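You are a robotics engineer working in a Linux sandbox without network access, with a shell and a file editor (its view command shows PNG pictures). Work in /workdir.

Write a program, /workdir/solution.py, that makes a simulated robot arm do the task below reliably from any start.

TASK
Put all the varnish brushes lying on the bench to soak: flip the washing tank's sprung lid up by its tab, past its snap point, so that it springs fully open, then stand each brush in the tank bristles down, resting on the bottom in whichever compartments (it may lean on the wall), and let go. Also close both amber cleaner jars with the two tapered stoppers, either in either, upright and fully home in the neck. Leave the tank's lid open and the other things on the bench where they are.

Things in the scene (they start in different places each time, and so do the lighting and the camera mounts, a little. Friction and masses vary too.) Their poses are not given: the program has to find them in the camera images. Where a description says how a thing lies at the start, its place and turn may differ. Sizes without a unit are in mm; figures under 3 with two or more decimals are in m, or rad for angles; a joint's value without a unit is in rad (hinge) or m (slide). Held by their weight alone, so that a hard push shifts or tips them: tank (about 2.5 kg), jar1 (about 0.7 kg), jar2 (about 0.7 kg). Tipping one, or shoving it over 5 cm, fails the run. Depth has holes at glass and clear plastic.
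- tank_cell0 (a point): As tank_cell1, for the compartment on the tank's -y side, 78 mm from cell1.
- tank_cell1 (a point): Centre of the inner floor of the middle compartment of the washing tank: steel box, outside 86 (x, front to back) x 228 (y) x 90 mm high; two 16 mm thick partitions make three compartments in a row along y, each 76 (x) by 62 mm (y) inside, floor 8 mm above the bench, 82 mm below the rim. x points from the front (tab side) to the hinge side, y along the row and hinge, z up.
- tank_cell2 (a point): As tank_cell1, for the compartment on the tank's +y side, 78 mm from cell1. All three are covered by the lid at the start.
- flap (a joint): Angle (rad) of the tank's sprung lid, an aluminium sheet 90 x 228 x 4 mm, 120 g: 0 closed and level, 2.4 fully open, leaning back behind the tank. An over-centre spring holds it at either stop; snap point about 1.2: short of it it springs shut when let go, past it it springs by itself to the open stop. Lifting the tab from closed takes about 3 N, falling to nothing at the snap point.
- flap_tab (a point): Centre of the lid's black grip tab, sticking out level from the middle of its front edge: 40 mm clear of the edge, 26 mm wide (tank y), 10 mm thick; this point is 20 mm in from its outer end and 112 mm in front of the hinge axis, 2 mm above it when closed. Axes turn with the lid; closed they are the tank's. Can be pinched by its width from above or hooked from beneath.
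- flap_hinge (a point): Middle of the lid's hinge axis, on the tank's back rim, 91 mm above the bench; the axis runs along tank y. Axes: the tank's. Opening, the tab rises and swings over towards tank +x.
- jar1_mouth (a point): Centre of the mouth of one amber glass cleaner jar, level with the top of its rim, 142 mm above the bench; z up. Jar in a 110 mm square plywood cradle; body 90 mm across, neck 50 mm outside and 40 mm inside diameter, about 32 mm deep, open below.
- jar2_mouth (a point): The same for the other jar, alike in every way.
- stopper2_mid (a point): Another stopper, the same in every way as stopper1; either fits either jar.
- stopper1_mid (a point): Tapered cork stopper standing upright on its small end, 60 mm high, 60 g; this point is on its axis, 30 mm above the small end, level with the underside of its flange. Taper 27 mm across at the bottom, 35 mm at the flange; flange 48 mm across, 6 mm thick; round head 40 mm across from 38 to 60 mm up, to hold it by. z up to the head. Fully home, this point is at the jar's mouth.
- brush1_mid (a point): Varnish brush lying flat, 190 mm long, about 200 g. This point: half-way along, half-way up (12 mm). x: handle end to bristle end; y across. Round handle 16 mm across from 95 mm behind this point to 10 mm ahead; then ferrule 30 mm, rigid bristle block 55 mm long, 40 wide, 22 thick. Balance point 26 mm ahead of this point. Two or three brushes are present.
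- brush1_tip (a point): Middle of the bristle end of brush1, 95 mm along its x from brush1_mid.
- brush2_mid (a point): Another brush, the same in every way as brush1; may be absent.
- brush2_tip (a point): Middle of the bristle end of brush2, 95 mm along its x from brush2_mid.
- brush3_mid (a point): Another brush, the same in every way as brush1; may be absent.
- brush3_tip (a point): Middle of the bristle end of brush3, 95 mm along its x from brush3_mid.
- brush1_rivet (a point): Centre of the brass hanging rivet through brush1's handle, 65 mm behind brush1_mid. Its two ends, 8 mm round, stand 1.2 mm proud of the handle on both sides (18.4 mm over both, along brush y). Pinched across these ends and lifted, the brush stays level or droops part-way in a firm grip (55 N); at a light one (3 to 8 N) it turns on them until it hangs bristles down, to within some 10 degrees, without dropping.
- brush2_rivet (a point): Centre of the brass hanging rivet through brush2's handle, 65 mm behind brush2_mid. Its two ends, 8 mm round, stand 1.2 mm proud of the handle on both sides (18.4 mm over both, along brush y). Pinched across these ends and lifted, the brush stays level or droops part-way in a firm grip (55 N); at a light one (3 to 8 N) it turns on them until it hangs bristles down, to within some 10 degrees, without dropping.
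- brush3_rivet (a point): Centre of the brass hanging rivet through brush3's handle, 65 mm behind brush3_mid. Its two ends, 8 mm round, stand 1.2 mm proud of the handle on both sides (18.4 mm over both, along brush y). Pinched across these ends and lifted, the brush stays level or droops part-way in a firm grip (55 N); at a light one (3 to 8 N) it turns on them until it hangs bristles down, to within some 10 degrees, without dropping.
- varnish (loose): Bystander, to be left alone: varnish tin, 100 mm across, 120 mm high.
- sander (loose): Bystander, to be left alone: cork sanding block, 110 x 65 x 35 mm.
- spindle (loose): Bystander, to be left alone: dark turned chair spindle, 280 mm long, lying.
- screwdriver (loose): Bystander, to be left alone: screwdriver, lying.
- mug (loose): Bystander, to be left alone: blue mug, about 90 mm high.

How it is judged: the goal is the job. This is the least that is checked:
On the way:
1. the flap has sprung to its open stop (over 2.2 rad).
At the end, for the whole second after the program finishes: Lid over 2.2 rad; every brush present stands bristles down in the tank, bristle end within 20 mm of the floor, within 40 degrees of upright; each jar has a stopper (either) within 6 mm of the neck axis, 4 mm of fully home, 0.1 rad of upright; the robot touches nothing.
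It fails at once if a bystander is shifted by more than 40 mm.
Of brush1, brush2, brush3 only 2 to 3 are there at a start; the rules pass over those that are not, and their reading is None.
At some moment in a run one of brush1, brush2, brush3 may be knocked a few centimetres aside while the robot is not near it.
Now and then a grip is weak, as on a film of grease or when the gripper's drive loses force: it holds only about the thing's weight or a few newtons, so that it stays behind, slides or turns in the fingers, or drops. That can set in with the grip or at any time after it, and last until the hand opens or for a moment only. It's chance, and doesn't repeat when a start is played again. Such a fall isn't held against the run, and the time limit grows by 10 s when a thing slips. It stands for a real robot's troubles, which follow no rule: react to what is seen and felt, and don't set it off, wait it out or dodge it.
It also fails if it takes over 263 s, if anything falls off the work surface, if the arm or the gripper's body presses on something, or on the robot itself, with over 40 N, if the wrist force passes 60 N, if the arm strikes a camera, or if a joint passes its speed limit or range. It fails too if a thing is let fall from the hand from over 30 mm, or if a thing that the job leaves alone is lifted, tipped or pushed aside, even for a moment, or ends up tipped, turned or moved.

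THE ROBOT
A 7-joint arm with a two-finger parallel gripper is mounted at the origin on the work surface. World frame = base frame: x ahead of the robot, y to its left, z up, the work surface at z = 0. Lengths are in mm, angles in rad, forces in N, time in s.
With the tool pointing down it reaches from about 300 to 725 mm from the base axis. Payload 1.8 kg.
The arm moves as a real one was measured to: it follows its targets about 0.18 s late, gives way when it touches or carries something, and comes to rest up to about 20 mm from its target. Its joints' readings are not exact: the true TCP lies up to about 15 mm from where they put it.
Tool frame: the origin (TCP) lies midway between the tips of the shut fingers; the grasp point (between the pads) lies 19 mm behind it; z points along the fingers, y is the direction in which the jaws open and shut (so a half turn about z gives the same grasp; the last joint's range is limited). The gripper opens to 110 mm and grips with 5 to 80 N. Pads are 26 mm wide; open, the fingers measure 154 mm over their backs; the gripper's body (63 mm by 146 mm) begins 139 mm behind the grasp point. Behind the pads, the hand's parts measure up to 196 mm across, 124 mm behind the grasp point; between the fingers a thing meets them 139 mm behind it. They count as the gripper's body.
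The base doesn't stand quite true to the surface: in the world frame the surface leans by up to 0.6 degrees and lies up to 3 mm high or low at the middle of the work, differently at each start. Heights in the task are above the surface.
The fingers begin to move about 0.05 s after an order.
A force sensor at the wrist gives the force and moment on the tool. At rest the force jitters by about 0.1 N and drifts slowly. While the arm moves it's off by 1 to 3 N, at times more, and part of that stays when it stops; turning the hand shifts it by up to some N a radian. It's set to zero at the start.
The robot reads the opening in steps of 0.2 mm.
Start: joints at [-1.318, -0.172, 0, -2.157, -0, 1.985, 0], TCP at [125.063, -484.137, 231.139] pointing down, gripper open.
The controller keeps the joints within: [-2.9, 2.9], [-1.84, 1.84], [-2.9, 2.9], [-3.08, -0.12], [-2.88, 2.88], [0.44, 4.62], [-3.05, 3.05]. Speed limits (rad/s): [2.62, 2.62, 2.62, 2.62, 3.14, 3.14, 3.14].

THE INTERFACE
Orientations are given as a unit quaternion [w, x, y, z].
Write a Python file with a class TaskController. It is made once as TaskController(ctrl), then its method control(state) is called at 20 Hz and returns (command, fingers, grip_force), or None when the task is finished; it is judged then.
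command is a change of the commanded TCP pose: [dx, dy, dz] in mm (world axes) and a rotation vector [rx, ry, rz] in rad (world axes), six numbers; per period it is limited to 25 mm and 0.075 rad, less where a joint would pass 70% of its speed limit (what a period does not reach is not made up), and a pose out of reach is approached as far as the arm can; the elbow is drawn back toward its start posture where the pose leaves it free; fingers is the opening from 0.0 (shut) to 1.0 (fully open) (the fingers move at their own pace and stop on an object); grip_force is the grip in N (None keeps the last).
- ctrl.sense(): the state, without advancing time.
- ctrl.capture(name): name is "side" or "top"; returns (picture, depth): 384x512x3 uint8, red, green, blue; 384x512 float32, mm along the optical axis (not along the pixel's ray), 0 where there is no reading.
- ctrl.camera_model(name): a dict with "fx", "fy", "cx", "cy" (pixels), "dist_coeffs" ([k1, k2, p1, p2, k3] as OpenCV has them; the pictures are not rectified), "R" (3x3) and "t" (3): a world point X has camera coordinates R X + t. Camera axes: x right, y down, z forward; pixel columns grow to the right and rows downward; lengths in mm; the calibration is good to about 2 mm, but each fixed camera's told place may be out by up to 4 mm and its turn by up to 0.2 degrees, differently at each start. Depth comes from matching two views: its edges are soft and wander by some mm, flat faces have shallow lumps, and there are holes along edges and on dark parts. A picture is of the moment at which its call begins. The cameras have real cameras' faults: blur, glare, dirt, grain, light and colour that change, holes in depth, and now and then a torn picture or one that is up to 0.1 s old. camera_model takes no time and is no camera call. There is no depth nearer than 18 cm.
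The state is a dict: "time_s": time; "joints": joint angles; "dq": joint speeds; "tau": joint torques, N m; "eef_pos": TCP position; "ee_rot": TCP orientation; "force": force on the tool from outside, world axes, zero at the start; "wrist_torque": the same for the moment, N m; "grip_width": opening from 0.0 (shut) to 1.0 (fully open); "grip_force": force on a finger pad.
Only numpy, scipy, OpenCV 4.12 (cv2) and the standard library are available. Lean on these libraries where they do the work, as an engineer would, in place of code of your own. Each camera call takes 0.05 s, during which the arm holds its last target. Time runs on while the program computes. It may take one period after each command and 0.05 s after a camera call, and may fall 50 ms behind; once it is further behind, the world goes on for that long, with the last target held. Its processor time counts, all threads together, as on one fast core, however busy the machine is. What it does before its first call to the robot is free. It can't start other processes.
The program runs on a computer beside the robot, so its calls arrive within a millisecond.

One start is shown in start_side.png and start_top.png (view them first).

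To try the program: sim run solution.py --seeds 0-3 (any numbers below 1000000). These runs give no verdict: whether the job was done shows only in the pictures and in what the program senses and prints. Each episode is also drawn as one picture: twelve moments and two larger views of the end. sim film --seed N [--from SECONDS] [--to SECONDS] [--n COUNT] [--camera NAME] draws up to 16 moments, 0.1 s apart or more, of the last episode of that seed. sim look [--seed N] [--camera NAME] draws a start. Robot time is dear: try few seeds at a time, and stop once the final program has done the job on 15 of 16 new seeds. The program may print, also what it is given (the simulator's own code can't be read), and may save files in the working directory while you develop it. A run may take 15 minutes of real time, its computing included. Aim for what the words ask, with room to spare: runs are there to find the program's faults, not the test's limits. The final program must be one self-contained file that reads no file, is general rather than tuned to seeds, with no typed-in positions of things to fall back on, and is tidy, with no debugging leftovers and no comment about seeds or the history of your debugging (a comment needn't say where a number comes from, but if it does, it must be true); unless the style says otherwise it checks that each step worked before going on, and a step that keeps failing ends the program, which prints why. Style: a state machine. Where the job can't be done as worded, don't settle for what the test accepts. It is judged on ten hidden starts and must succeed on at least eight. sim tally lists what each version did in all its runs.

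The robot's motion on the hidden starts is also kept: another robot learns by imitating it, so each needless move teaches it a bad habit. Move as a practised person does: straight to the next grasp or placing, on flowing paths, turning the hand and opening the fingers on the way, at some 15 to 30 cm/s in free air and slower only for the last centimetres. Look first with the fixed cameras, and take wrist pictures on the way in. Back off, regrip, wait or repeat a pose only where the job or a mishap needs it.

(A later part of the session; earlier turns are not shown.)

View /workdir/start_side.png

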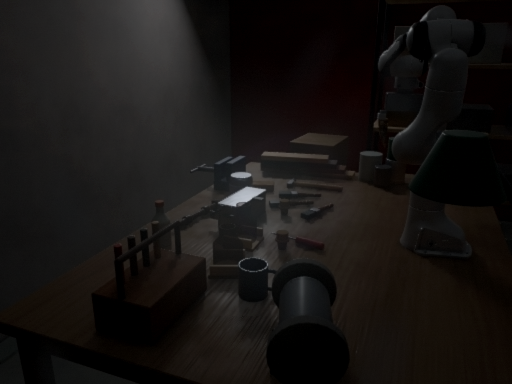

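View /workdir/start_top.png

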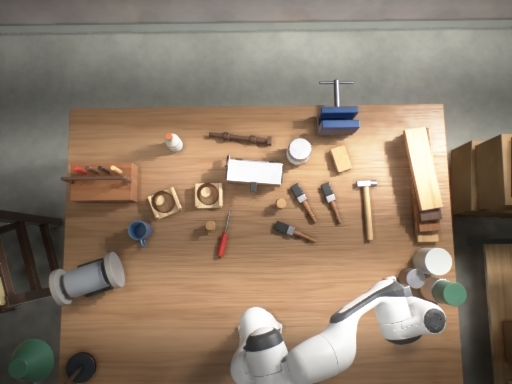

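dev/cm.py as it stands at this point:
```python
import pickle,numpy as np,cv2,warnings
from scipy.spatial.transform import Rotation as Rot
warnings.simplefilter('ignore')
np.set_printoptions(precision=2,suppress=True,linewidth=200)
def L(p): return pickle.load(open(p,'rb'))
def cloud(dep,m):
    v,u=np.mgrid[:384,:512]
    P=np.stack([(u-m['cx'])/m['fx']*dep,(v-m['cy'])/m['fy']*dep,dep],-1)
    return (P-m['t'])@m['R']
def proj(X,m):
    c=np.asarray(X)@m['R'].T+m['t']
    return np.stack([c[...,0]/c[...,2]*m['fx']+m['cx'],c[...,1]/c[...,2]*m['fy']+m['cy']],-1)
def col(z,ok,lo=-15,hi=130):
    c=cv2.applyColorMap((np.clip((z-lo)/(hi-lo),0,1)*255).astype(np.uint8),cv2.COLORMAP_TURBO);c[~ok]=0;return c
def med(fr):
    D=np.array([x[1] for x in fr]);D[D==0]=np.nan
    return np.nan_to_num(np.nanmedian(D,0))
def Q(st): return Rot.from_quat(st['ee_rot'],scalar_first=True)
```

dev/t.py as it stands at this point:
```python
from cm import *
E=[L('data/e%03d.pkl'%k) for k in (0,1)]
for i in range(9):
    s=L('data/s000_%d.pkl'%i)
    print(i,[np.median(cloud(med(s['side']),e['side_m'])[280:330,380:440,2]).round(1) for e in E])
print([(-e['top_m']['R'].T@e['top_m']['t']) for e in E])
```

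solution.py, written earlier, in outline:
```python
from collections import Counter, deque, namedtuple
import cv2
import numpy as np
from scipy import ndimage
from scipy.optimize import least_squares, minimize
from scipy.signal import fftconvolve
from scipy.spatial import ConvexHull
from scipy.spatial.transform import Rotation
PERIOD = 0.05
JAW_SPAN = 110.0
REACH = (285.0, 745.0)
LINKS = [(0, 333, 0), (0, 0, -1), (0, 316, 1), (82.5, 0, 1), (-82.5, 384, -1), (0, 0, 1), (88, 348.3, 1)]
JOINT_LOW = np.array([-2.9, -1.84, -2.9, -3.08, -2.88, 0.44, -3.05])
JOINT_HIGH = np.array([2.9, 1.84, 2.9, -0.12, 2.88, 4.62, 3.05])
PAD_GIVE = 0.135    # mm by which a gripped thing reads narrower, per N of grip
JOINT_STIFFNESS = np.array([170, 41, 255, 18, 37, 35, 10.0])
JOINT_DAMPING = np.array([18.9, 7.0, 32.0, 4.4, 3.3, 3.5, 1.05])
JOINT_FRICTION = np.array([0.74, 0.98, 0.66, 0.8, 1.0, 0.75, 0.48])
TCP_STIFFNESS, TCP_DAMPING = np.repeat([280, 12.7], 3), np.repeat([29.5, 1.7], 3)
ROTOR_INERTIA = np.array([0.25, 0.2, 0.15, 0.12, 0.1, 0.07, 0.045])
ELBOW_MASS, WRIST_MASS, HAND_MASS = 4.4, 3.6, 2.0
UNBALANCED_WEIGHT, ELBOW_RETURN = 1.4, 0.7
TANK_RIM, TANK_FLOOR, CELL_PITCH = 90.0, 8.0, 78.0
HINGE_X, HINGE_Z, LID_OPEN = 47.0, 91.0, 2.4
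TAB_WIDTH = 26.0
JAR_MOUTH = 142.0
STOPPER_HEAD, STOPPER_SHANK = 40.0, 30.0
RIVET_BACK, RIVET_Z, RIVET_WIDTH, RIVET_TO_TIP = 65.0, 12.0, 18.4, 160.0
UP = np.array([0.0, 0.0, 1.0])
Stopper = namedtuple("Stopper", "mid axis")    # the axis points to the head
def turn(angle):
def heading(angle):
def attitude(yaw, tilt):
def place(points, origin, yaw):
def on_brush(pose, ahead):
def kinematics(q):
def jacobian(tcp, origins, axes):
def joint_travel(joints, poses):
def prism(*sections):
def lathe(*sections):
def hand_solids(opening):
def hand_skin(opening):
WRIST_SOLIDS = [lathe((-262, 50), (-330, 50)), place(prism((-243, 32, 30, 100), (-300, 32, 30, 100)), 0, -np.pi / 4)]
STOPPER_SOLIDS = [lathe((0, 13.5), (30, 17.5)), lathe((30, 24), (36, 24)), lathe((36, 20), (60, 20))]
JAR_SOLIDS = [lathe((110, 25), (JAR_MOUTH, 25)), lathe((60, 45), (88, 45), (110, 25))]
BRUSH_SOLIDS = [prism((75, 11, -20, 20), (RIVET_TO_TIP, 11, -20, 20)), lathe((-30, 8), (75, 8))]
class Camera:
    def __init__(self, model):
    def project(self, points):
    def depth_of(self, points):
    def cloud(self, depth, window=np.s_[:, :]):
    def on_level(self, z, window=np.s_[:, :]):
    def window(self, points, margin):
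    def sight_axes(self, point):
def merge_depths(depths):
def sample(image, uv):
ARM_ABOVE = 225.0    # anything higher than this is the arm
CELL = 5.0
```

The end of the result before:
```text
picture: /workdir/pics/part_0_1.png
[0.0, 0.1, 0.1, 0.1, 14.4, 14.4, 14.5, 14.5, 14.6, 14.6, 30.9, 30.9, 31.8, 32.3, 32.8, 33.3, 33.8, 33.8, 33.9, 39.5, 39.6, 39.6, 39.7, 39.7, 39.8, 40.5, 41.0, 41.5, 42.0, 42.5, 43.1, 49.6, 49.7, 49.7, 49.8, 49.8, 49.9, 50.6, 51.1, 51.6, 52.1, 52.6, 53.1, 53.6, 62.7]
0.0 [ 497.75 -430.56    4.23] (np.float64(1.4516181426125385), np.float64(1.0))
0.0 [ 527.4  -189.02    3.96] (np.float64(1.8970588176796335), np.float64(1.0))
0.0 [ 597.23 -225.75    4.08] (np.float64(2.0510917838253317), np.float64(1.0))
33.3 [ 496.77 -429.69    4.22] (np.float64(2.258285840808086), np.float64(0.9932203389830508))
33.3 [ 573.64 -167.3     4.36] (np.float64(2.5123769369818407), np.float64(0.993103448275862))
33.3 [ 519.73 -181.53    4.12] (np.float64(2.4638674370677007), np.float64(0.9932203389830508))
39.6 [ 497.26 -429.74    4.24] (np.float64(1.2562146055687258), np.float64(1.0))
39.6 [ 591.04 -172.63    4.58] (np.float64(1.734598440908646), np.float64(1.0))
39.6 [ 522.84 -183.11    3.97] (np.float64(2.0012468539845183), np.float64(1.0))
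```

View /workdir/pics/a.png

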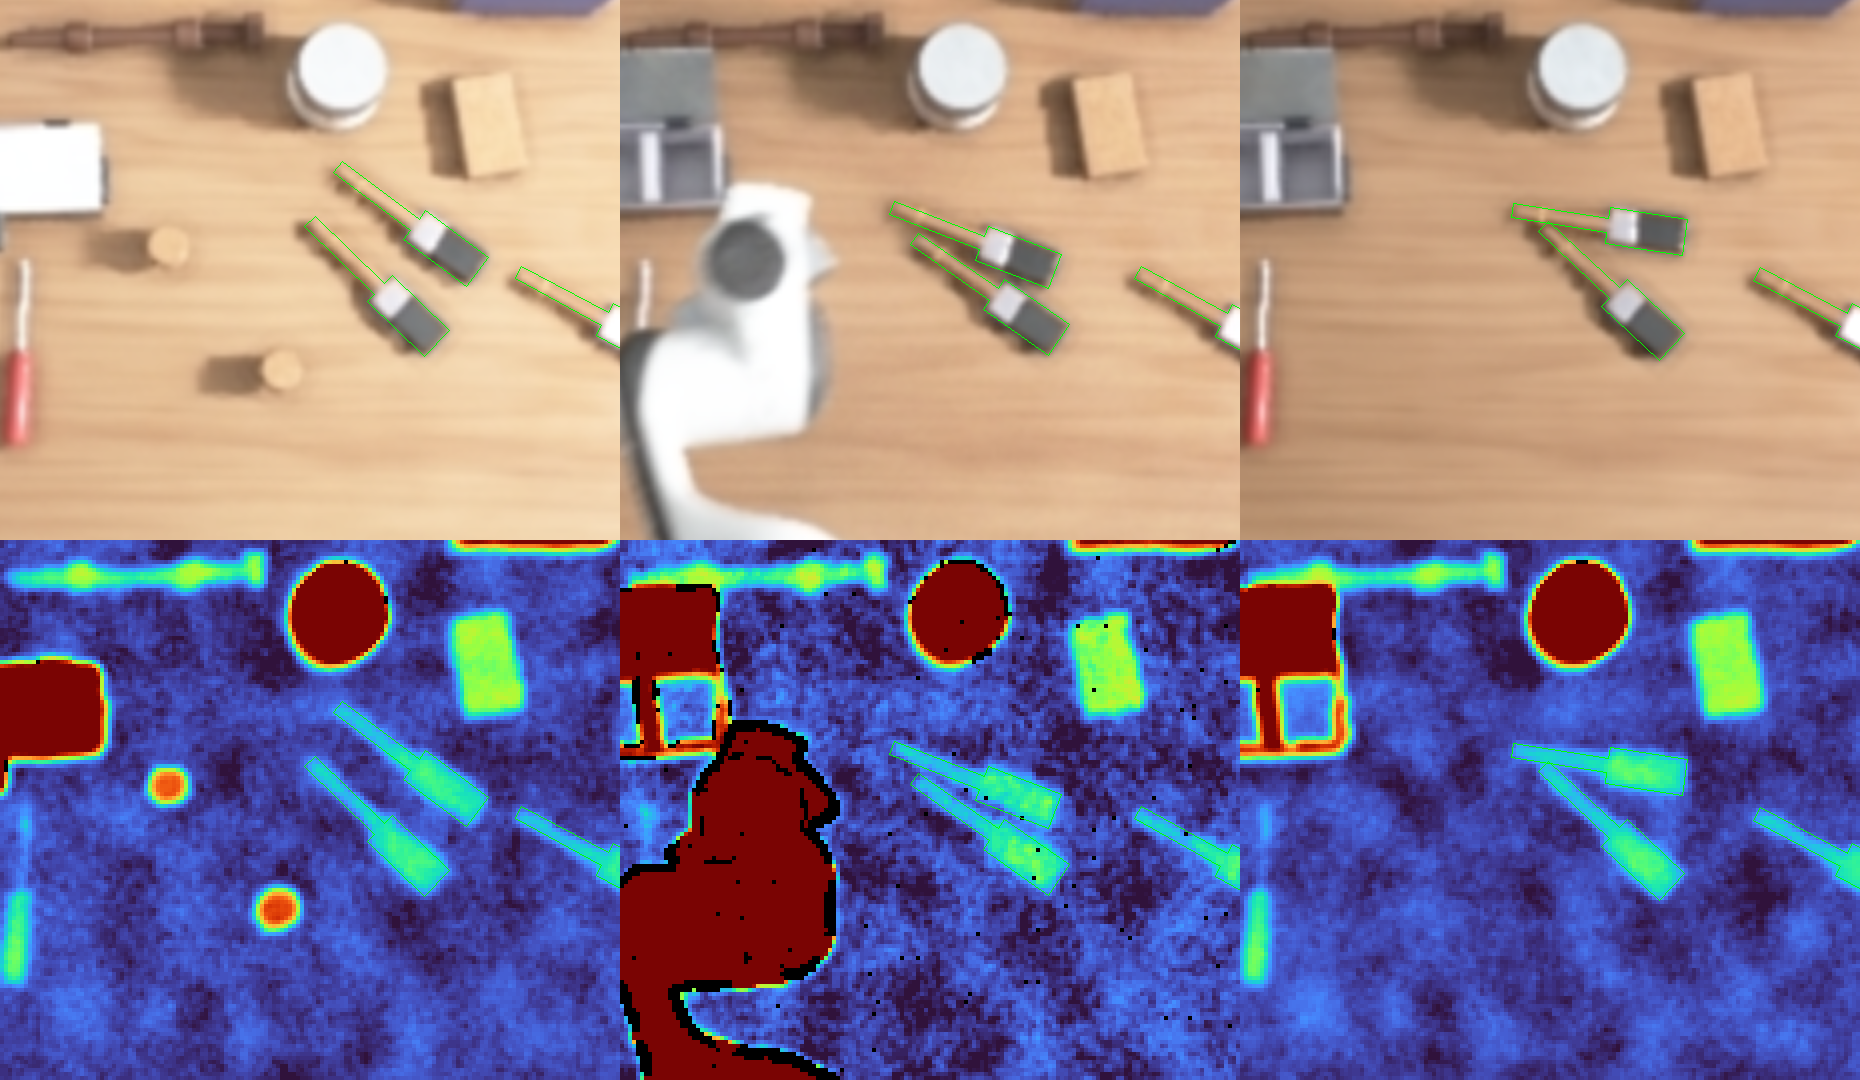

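```bash
cd /workdir; cat > dev/t.py <<'E'
from cm import *
import sys;sys.path.insert(0,'.')
import solution as S
for key,a,b in (('39_6035',17.0,18.6),('258_5800',10,11.3),('258_5800',44.5,45.7)):
    print(key)
    for l in L('data/r%s.pkl'%key)['log']:
        s=l['st']
        if a<s['time_s']<b:print('  %.2f z%.1f w%.1f F%.1f/%.0f'%(s['time_s'],l['pos'][2],s['grip_width']*110,s['grip_force'],l['grip']),end=';')
    print()
for key in ('400_5975','258_5800','239_6028'):
  r=L('data/r%s.pkl'%key);top=S.Camera(r['m']['top']);C=[c for c in L('data/c%s.pkl'%key) if c[0]=='top']
  for c in C[-14::2]:
    P=S.place(top.cloud(c[3]/16.).reshape(-1,3)-np.r_[r['tank'][:2],0],0,-r['tank'][2])
    print(key,'%.1f'%c[1]['time_s'],c[1]['eef_pos'].round(),[int(((abs(P[:,0])<55)&(abs(P[:,1]-y)<39)&(P[:,2]>125)&(P[:,2]<215)).sum()) for y in (-78,0,78)])
E
python3 dev/t.py; python3 dev/plot.py 239_6028 | tail -42
```

View /workdir/pics/a.png

```text
39_6035
  17.01 z41.3 w66.0 F0.0/30;  17.06 z41.1 w66.0 F0.0/30;  17.11 z41.2 w66.0 F0.0/30;  17.16 z41.3 w61.7 F0.0/30;  17.21 z41.5 w55.5 F0.0/30;  17.26 z41.5 w49.0 F0.0/30;  17.31 z41.4 w42.1 F0.1/30;  17.36 z41.4 w36.1 F30.3/30;  17.41 z41.5 w36.1 F30.2/30;  17.46 z41.5 w36.1 F30.2/30;  17.51 z41.5 w36.1 F30.2/30;  17.56 z41.4 w36.3 F12.4/30;  17.61 z41.4 w38.3 F2.3/30;  17.66 z41.5 w38.6 F1.4/30;  17.71 z41.9 w38.6 F1.3/30;  17.76 z42.9 w38.6 F1.3/30;  17.81 z44.9 w34.8 F30.2/30;  17.86 z48.0 w34.8 F30.2/30;  17.91 z52.2 w34.8 F30.2/30;  17.96 z57.5 w34.8 F30.2/30;  18.01 z63.8 w34.8 F30.2/30;  18.06 z70.7 w34.8 F30.2/30;  18.11 z77.7 w34.8 F30.2/30;  18.16 z84.7 w34.8 F30.2/30;  18.21 z91.4 w34.8 F30.2/30;  18.26 z97.8 w34.8 F30.2/30;  18.31 z103.9 w34.8 F30.2/30;  18.36 z109.7 w34.8 F30.2/30;  18.41 z115.2 w34.8 F30.2/30;  18.46 z120.2 w34.8 F30.2/30;  18.51 z125.0 w34.8 F30.2/30;  18.56 z129.9 w34.8 F30.2/30;
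258_5800
  10.04 z40.7 w66.0 F0.0/30;  10.09 z40.5 w66.0 F0.0/30;  10.14 z40.6 w61.7 F0.0/30;  10.19 z40.9 w55.5 F0.0/30;  10.24 z41.3 w49.0 F0.0/30;  10.29 z41.7 w42.1 F0.1/30;  10.34 z41.9 w36.1 F30.3/30;  10.39 z41.9 w36.1 F30.2/30;  10.44 z41.9 w36.1 F30.2/30;  10.49 z41.9 w36.1 F30.2/30;  10.54 z41.9 w36.8 F9.6/30;  10.59 z41.9 w37.6 F5.7/30;  10.64 z41.9 w37.6 F5.3/30;  10.69 z42.0 w37.6 F5.2/30;  10.74 z42.8 w37.6 F5.2/30;  10.79 z44.8 w37.3 F5.2/30;  10.84 z48.2 w37.3 F5.2/30;  10.89 z52.9 w36.8 F5.2/30;  10.94 z59.0 w35.8 F5.2/30;  10.99 z65.8 w20.2 F0.0/30;  11.04 z72.9 w7.0 F0.0/30;  11.09 z79.8 w16.2 F0.0/30;  11.14 z86.2 w31.4 F0.0/30;  11.19 z91.9 w38.3 F0.0/30;  11.24 z96.6 w40.8 F0.0/30;  11.29 z100.3 w41.8 F0.0/30;
258_5800
  44.52 z0.6 w46.0 F3.6/6;  44.57 z1.0 w41.8 F2.5/6;  44.62 z1.9 w35.6 F0.5/6;  44.67 z2.6 w28.9 F0.0/6;  44.72 z2.8 w22.1 F0.0/6;  44.77 z2.7 w15.2 F6.3/6;  44.82 z2.5 w15.4 F5.5/6;  44.87 z2.2 w15.4 F5.5/6;  44.92 z2.2 w15.4 F5.6/6;  44.97 z2.3 w15.4 F5.5/6;  45.02 z2.5 w15.4 F5.5/6;  45.07 z2.9 w15.4 F5.5/6;  45.12 z3.4 w15.4 F5.5/6;  45.17 z4.4 w15.4 F5.5/6;  45.22 z6.2 w15.4 F5.5/6;  45.27 z9.2 w15.4 F5.5/6;  45.32 z13.4 w15.2 F5.5/6;  45.37 z19.0 w11.0 F0.1/6;  45.42 z26.0 w3.7 F0.0/6;  45.47 z33.9 w1.2 F0.0/6;  45.52 z42.3 w10.5 F0.0/6;  45.57 z50.6 w20.4 F0.0/6;  45.62 z58.5 w23.9 F0.0/6;  45.67 z65.4 w25.1 F0.0/6;
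400_5975 51.3 [ 217. -349.  244.] [43, 2, 0]
400_5975 55.6 [286. 275. 241.] [37, 1, 0]
400_5975 55.7 [287. 275. 242.] [46, 2, 0]
400_5975 55.8 [289. 274. 243.] [47, 1, 0]
400_5975 59.8 [ 213. -349.  241.] [43, 1, 0]
400_5975 59.9 [ 215. -349.  242.] [41, 1, 0]
400_5975 60.0 [ 217. -349.  244.] [36, 0, 0]
258_5800 49.6 [283. 286. 235.] [0, 0, 0]
258_5800 49.7 [284. 286. 235.] [0, 0, 0]
258_5800 49.8 [284. 284. 236.] [0, 0, 0]
258_5800 50.6 [285. 284. 236.] [0, 0, 0]
258_5800 51.6 [343. 119. 187.] [0, 0, 0]
258_5800 52.6 [416. -78. 130.] [0, 0, 0]
258_5800 53.6 [ 489. -280.   72.] [0, 0, 0]
239_6028 35.4 [633. 163. 219.] [0, 0, 5]
239_6028 36.4 [570. -37. 152.] [1, 0, 22]
239_6028 44.7 [640. 174. 167.] [0, 17, 0]
239_6028 45.6 [640. 164. 223.] [0, 12, 0]
239_6028 46.6 [610. -35. 183.] [2, 21, 28]
239_6028 47.6 [ 579. -240.  117.] [0, 20, 25]
239_6028 56.4 [624. 100. 165.] [2, 3, 27]
9.2 [475. 176. 218.] [ 0.31 -0.39  0.74] [ -91.   -0. -131.]
9.6 [468. 180. 180.] [-0.45 -0.22  1.84] [ -4.  -4. -47.]
11.5 [415. 310. 310.] [-1.   -1.79 -3.09] [-72. 169. 123.]
11.9 [378. 392. 342.] [ 0.48 -1.24 -3.05] [-83. 211.  -6.]
16.0 [458. 113. 270.] [ 0.58 -2.57 -2.76] [  66. -201.  -56.]
16.4 [486.  20. 246.] [-0.63 -4.03 -2.48] [  71. -225.  -51.]
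16.9 [512. -65. 218.] [ 0.18 -1.23 -0.47] [  33. -147.  -89.]
17.4 [516. -76. 182.] [-0.19  3.19  1.98] [ -1.   6. -58.]
20.3 [549. 293. 332.] [ 0.44 -1.16 -0.47] [ 19. 216.  40.]
20.8 [558. 390. 342.] [ 0.   -7.88 -3.12] [ 15. 208. -10.]
25.4 [614.   9. 245.] [2.38 0.73 0.03] [  24. -224.  -61.]
25.9 [627. -84. 221.] [0.68 1.59 2.35] [  33. -231.  -64.]
26.3 [ 639. -174.  191.] [0.09 0.52 2.82] [  19. -132.  -94.]
26.8 [ 642. -187.  148.] [1.63 3.36 3.5 ] [  2.   9. -61.]
29.1 [ 627. -294.  289.] [-0.9 -0.   0.8] [ -17. -155.   51.]
29.5 [ 624. -306.  329.] [-1.37  1.29  0.43] [ 12. 153.  93.]
29.9 [ 629. -216.  356.] [-1.77  0.84  0.09] [ 15. 226.  65.]
30.4 [ 633. -127.  385.] [-0.87  1.2   0.29] [ 14. 223.  64.]
30.9 [638. -36. 413.] [-1.    2.43  0.69] [ 17. 218.  71.]
31.3 [640.  56. 427.] [-0.   -0.42  0.66] [  2. 227. -27.]
31.8 [647. 150. 416.] [-0.23  3.32  2.05] [ 11. 233. -20.]
37.0 [ 530. -161.  242.] [-0.44  0.47  0.19] [ -61. -199.  -66.]
37.5 [ 499. -261.  208.] [-0.32  1.29 -0.11] [ -63. -215.  -68.]
38.0 [ 476. -339.  171.] [ 0.95  0.59 -0.08] [ -35.  -75. -100.]
38.5 [ 478. -341.  141.] [ 0.63  1.78 -0.72] [ -2.  -4. -38.]
40.6 [ 544. -252.  289.] [-1.03 -0.17 -0.54] [ 79. 120.  61.]
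41.1 [ 570. -200.  330.] [-0.35  0.02 -1.14] [ 29. 191.  66.]
41.6 [591. -90. 363.] [-1.89 -1.47  0.7 ] [ 35. 209.  74.]
42.1 [613.  18. 391.] [ 0.83  0.2  -1.57] [ 43. 229.  68.]
42.6 [632. 129. 410.] [-0.55  1.08  1.38] [ 47. 235.  -9.]
47.8 [ 582. -259.  241.] [-0.2  -0.03 -2.91] [ -31. -206.  -64.]
48.2 [ 564. -366.  208.] [-1.02 -1.06 -1.14] [ -44. -220.  -72.]
48.7 [ 550. -449.  177.] [ 1.94  0.59 -2.74] [ -40. -126. -100.]
49.2 [ 552. -454.  145.] [ 0.34  0.47 -4.4 ] [ 10.   8. -36.]
51.4 [ 440. -465.  290.] [-0.59 -1.44 -5.12] [-154.   -6.   52.]
51.9 [ 420. -439.  328.] [-0.47 -1.72 -1.45] [ 58. 197.  42.]
52.4 [ 453. -338.  342.] [-1.03 -1.97 -0.62] [ 75. 200.  33.]
52.9 [ 490. -240.  360.] [-0.93 -0.56 -0.46] [ 75. 217.  30.]
53.4 [ 524. -144.  375.] [-2.32 -1.71  4.19] [ 75. 219.  46.]
53.9 [565. -48. 388.] [-0.52  0.42  1.02] [ 81. 217.  32.]
54.4 [604.  48. 404.] [ 0.34 -0.61  0.53] [ 74. 209.   9.]
[ 4.28  6.65  7.54 -3.79  3.15 -4.2  -0.  ] [ 0.29 -0.18  1.01] [-0.35  0.17 -1.03 -3.46] [ 0.82 -0.54  1.23] [ 1.39  0.57  2.18 -0.64] 0.3867030968661979 [-3.6  -2.59]
```

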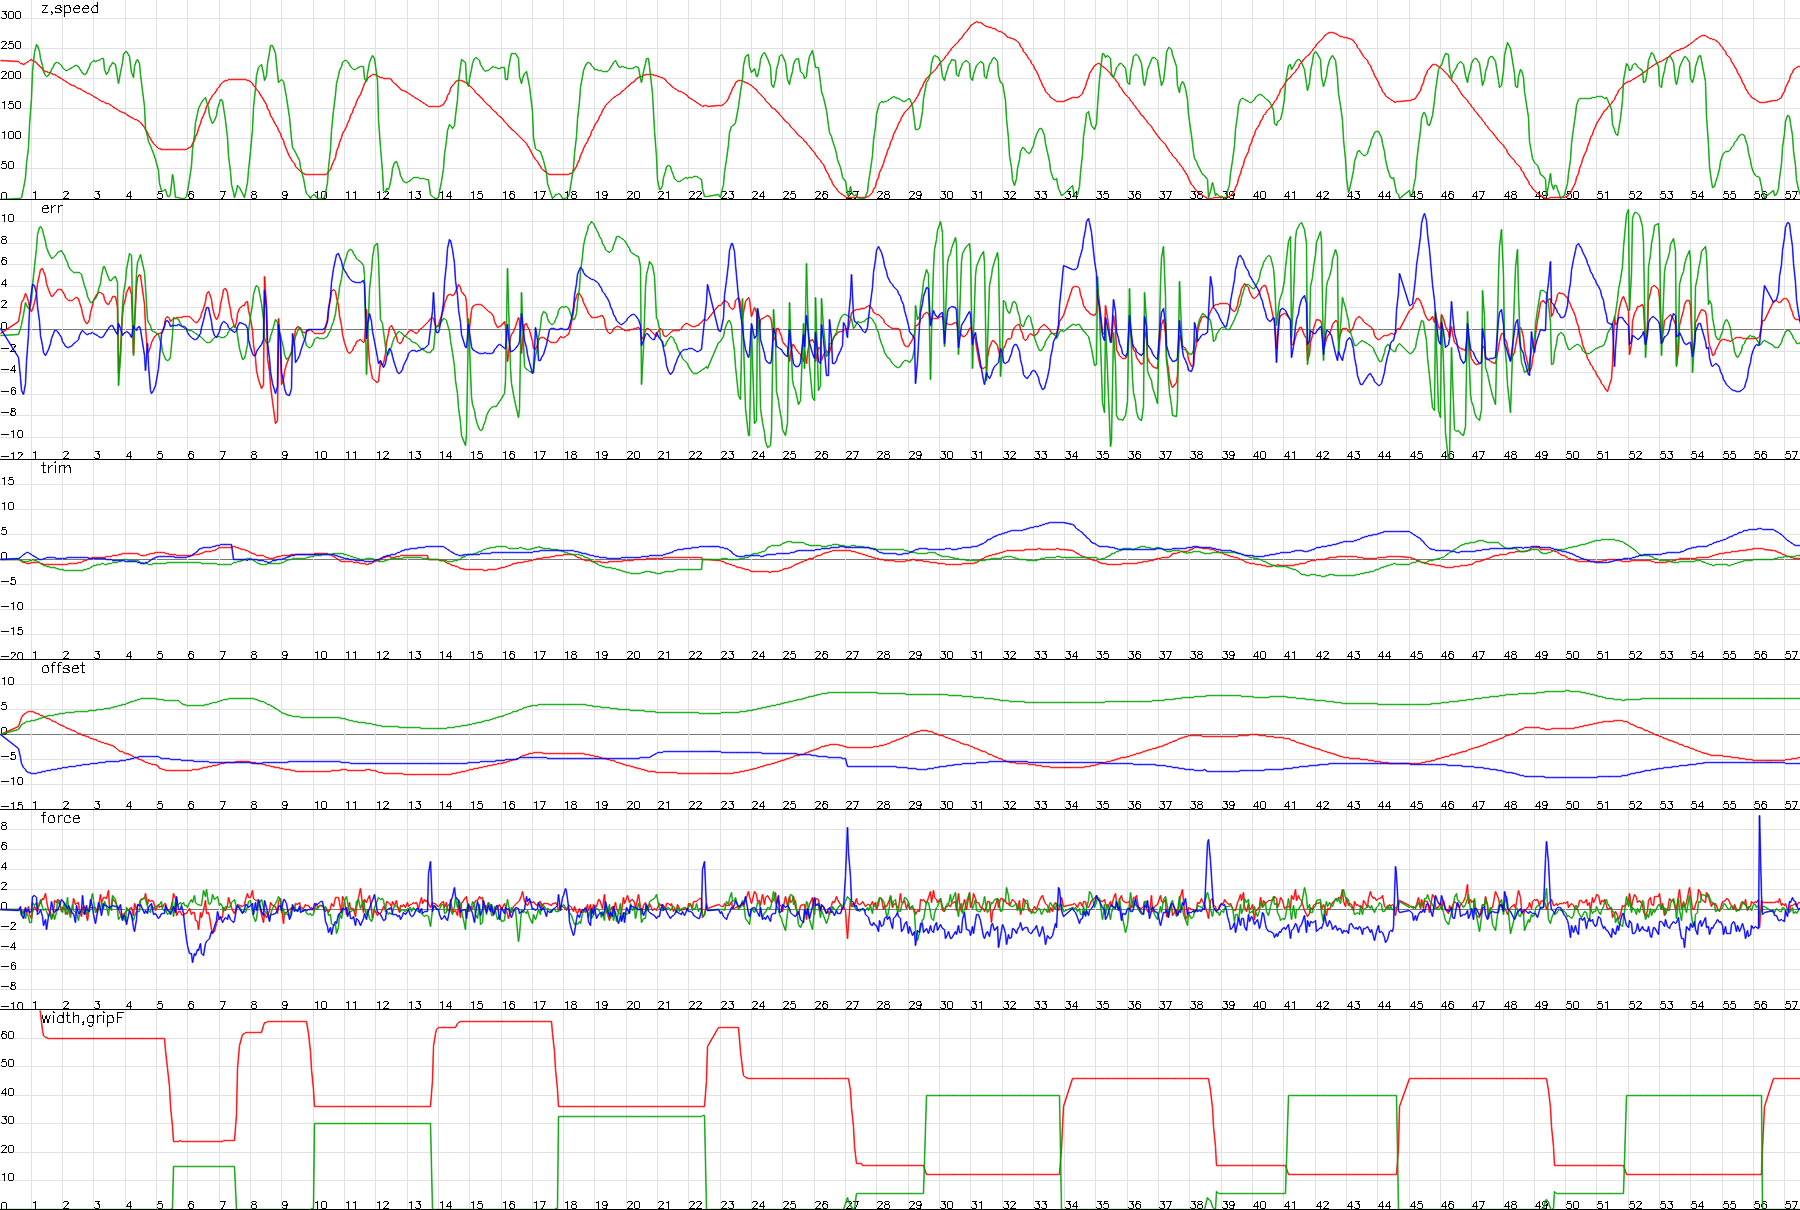

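View /workdir/pics/part_0_1.png

```bash
cd /workdir; cat > dev/tank.py <<'E'
from cm import *
import sys;sys.path.insert(0,'.')
import solution as S
key=sys.argv[1];r=L('data/r%s.pkl'%key);top=S.Camera(r['m']['top']);side=S.Camera(r['m']['side']);CC=L('data/c%s.pkl'%key);ims=[]
for t in map(float,sys.argv[2:]):
    C=[c for c in CC if c[0]=='top'];c=min(C,key=lambda c:abs(c[1]['time_s']-t));cs=[x for x in C if abs(x[1]['time_s']-c[1]['time_s'])<.3]
    v=S.TopView(top,[(x[2],x[3]/16.) for x in cs],np.zeros((384,512)));u,w=top.project(np.r_[r['tank'][:2],100]).astype(int);sl=np.s_[w-30:w+30,u-40:u+40]
    a=cv2.resize((255*(v.colour[sl]/np.percentile(v.colour[sl],99)).clip(0,1)).astype(np.uint8)[...,::-1],None,fx=6,fy=6,interpolation=2)
    b=cv2.resize(col(np.nan_to_num(v.height),np.isfinite(v.height),0,220)[sl],None,fx=6,fy=6,interpolation=0)
    c2=min([c for c in CC if c[0]=='side'],key=lambda c:abs(c[1]['time_s']-t));u,w=side.project(np.r_[r['tank'][:2],130]).astype(int);d=c2[3]/16.;d0=side.depth_of(np.r_[r['tank'][:2],130])
    e=cv2.resize(col(d,d>0,d0-160,d0+160)[w-40:w+30,u-40:u+40],None,fx=6,fy=6,interpolation=0);print(c[1]['time_s'],c2[1]['time_s'])
    ims.append(np.vstack([a,b,e]))
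cv2.imwrite('pics/a.png',np.hstack(ims))
E
python3 dev/tank.py 400_5975 34.5 35.1 51.2
```

View /workdir/pics/a.png

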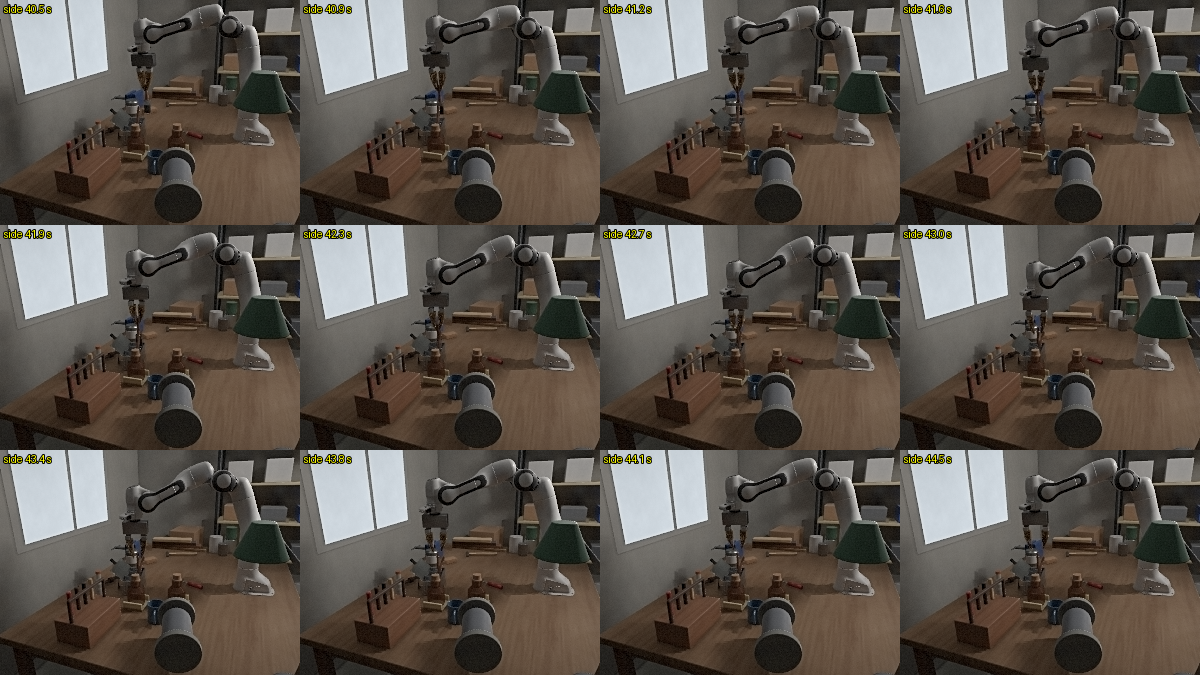

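```text
34.5667 36.7167
35.0667 36.7167
51.225 51.425
```

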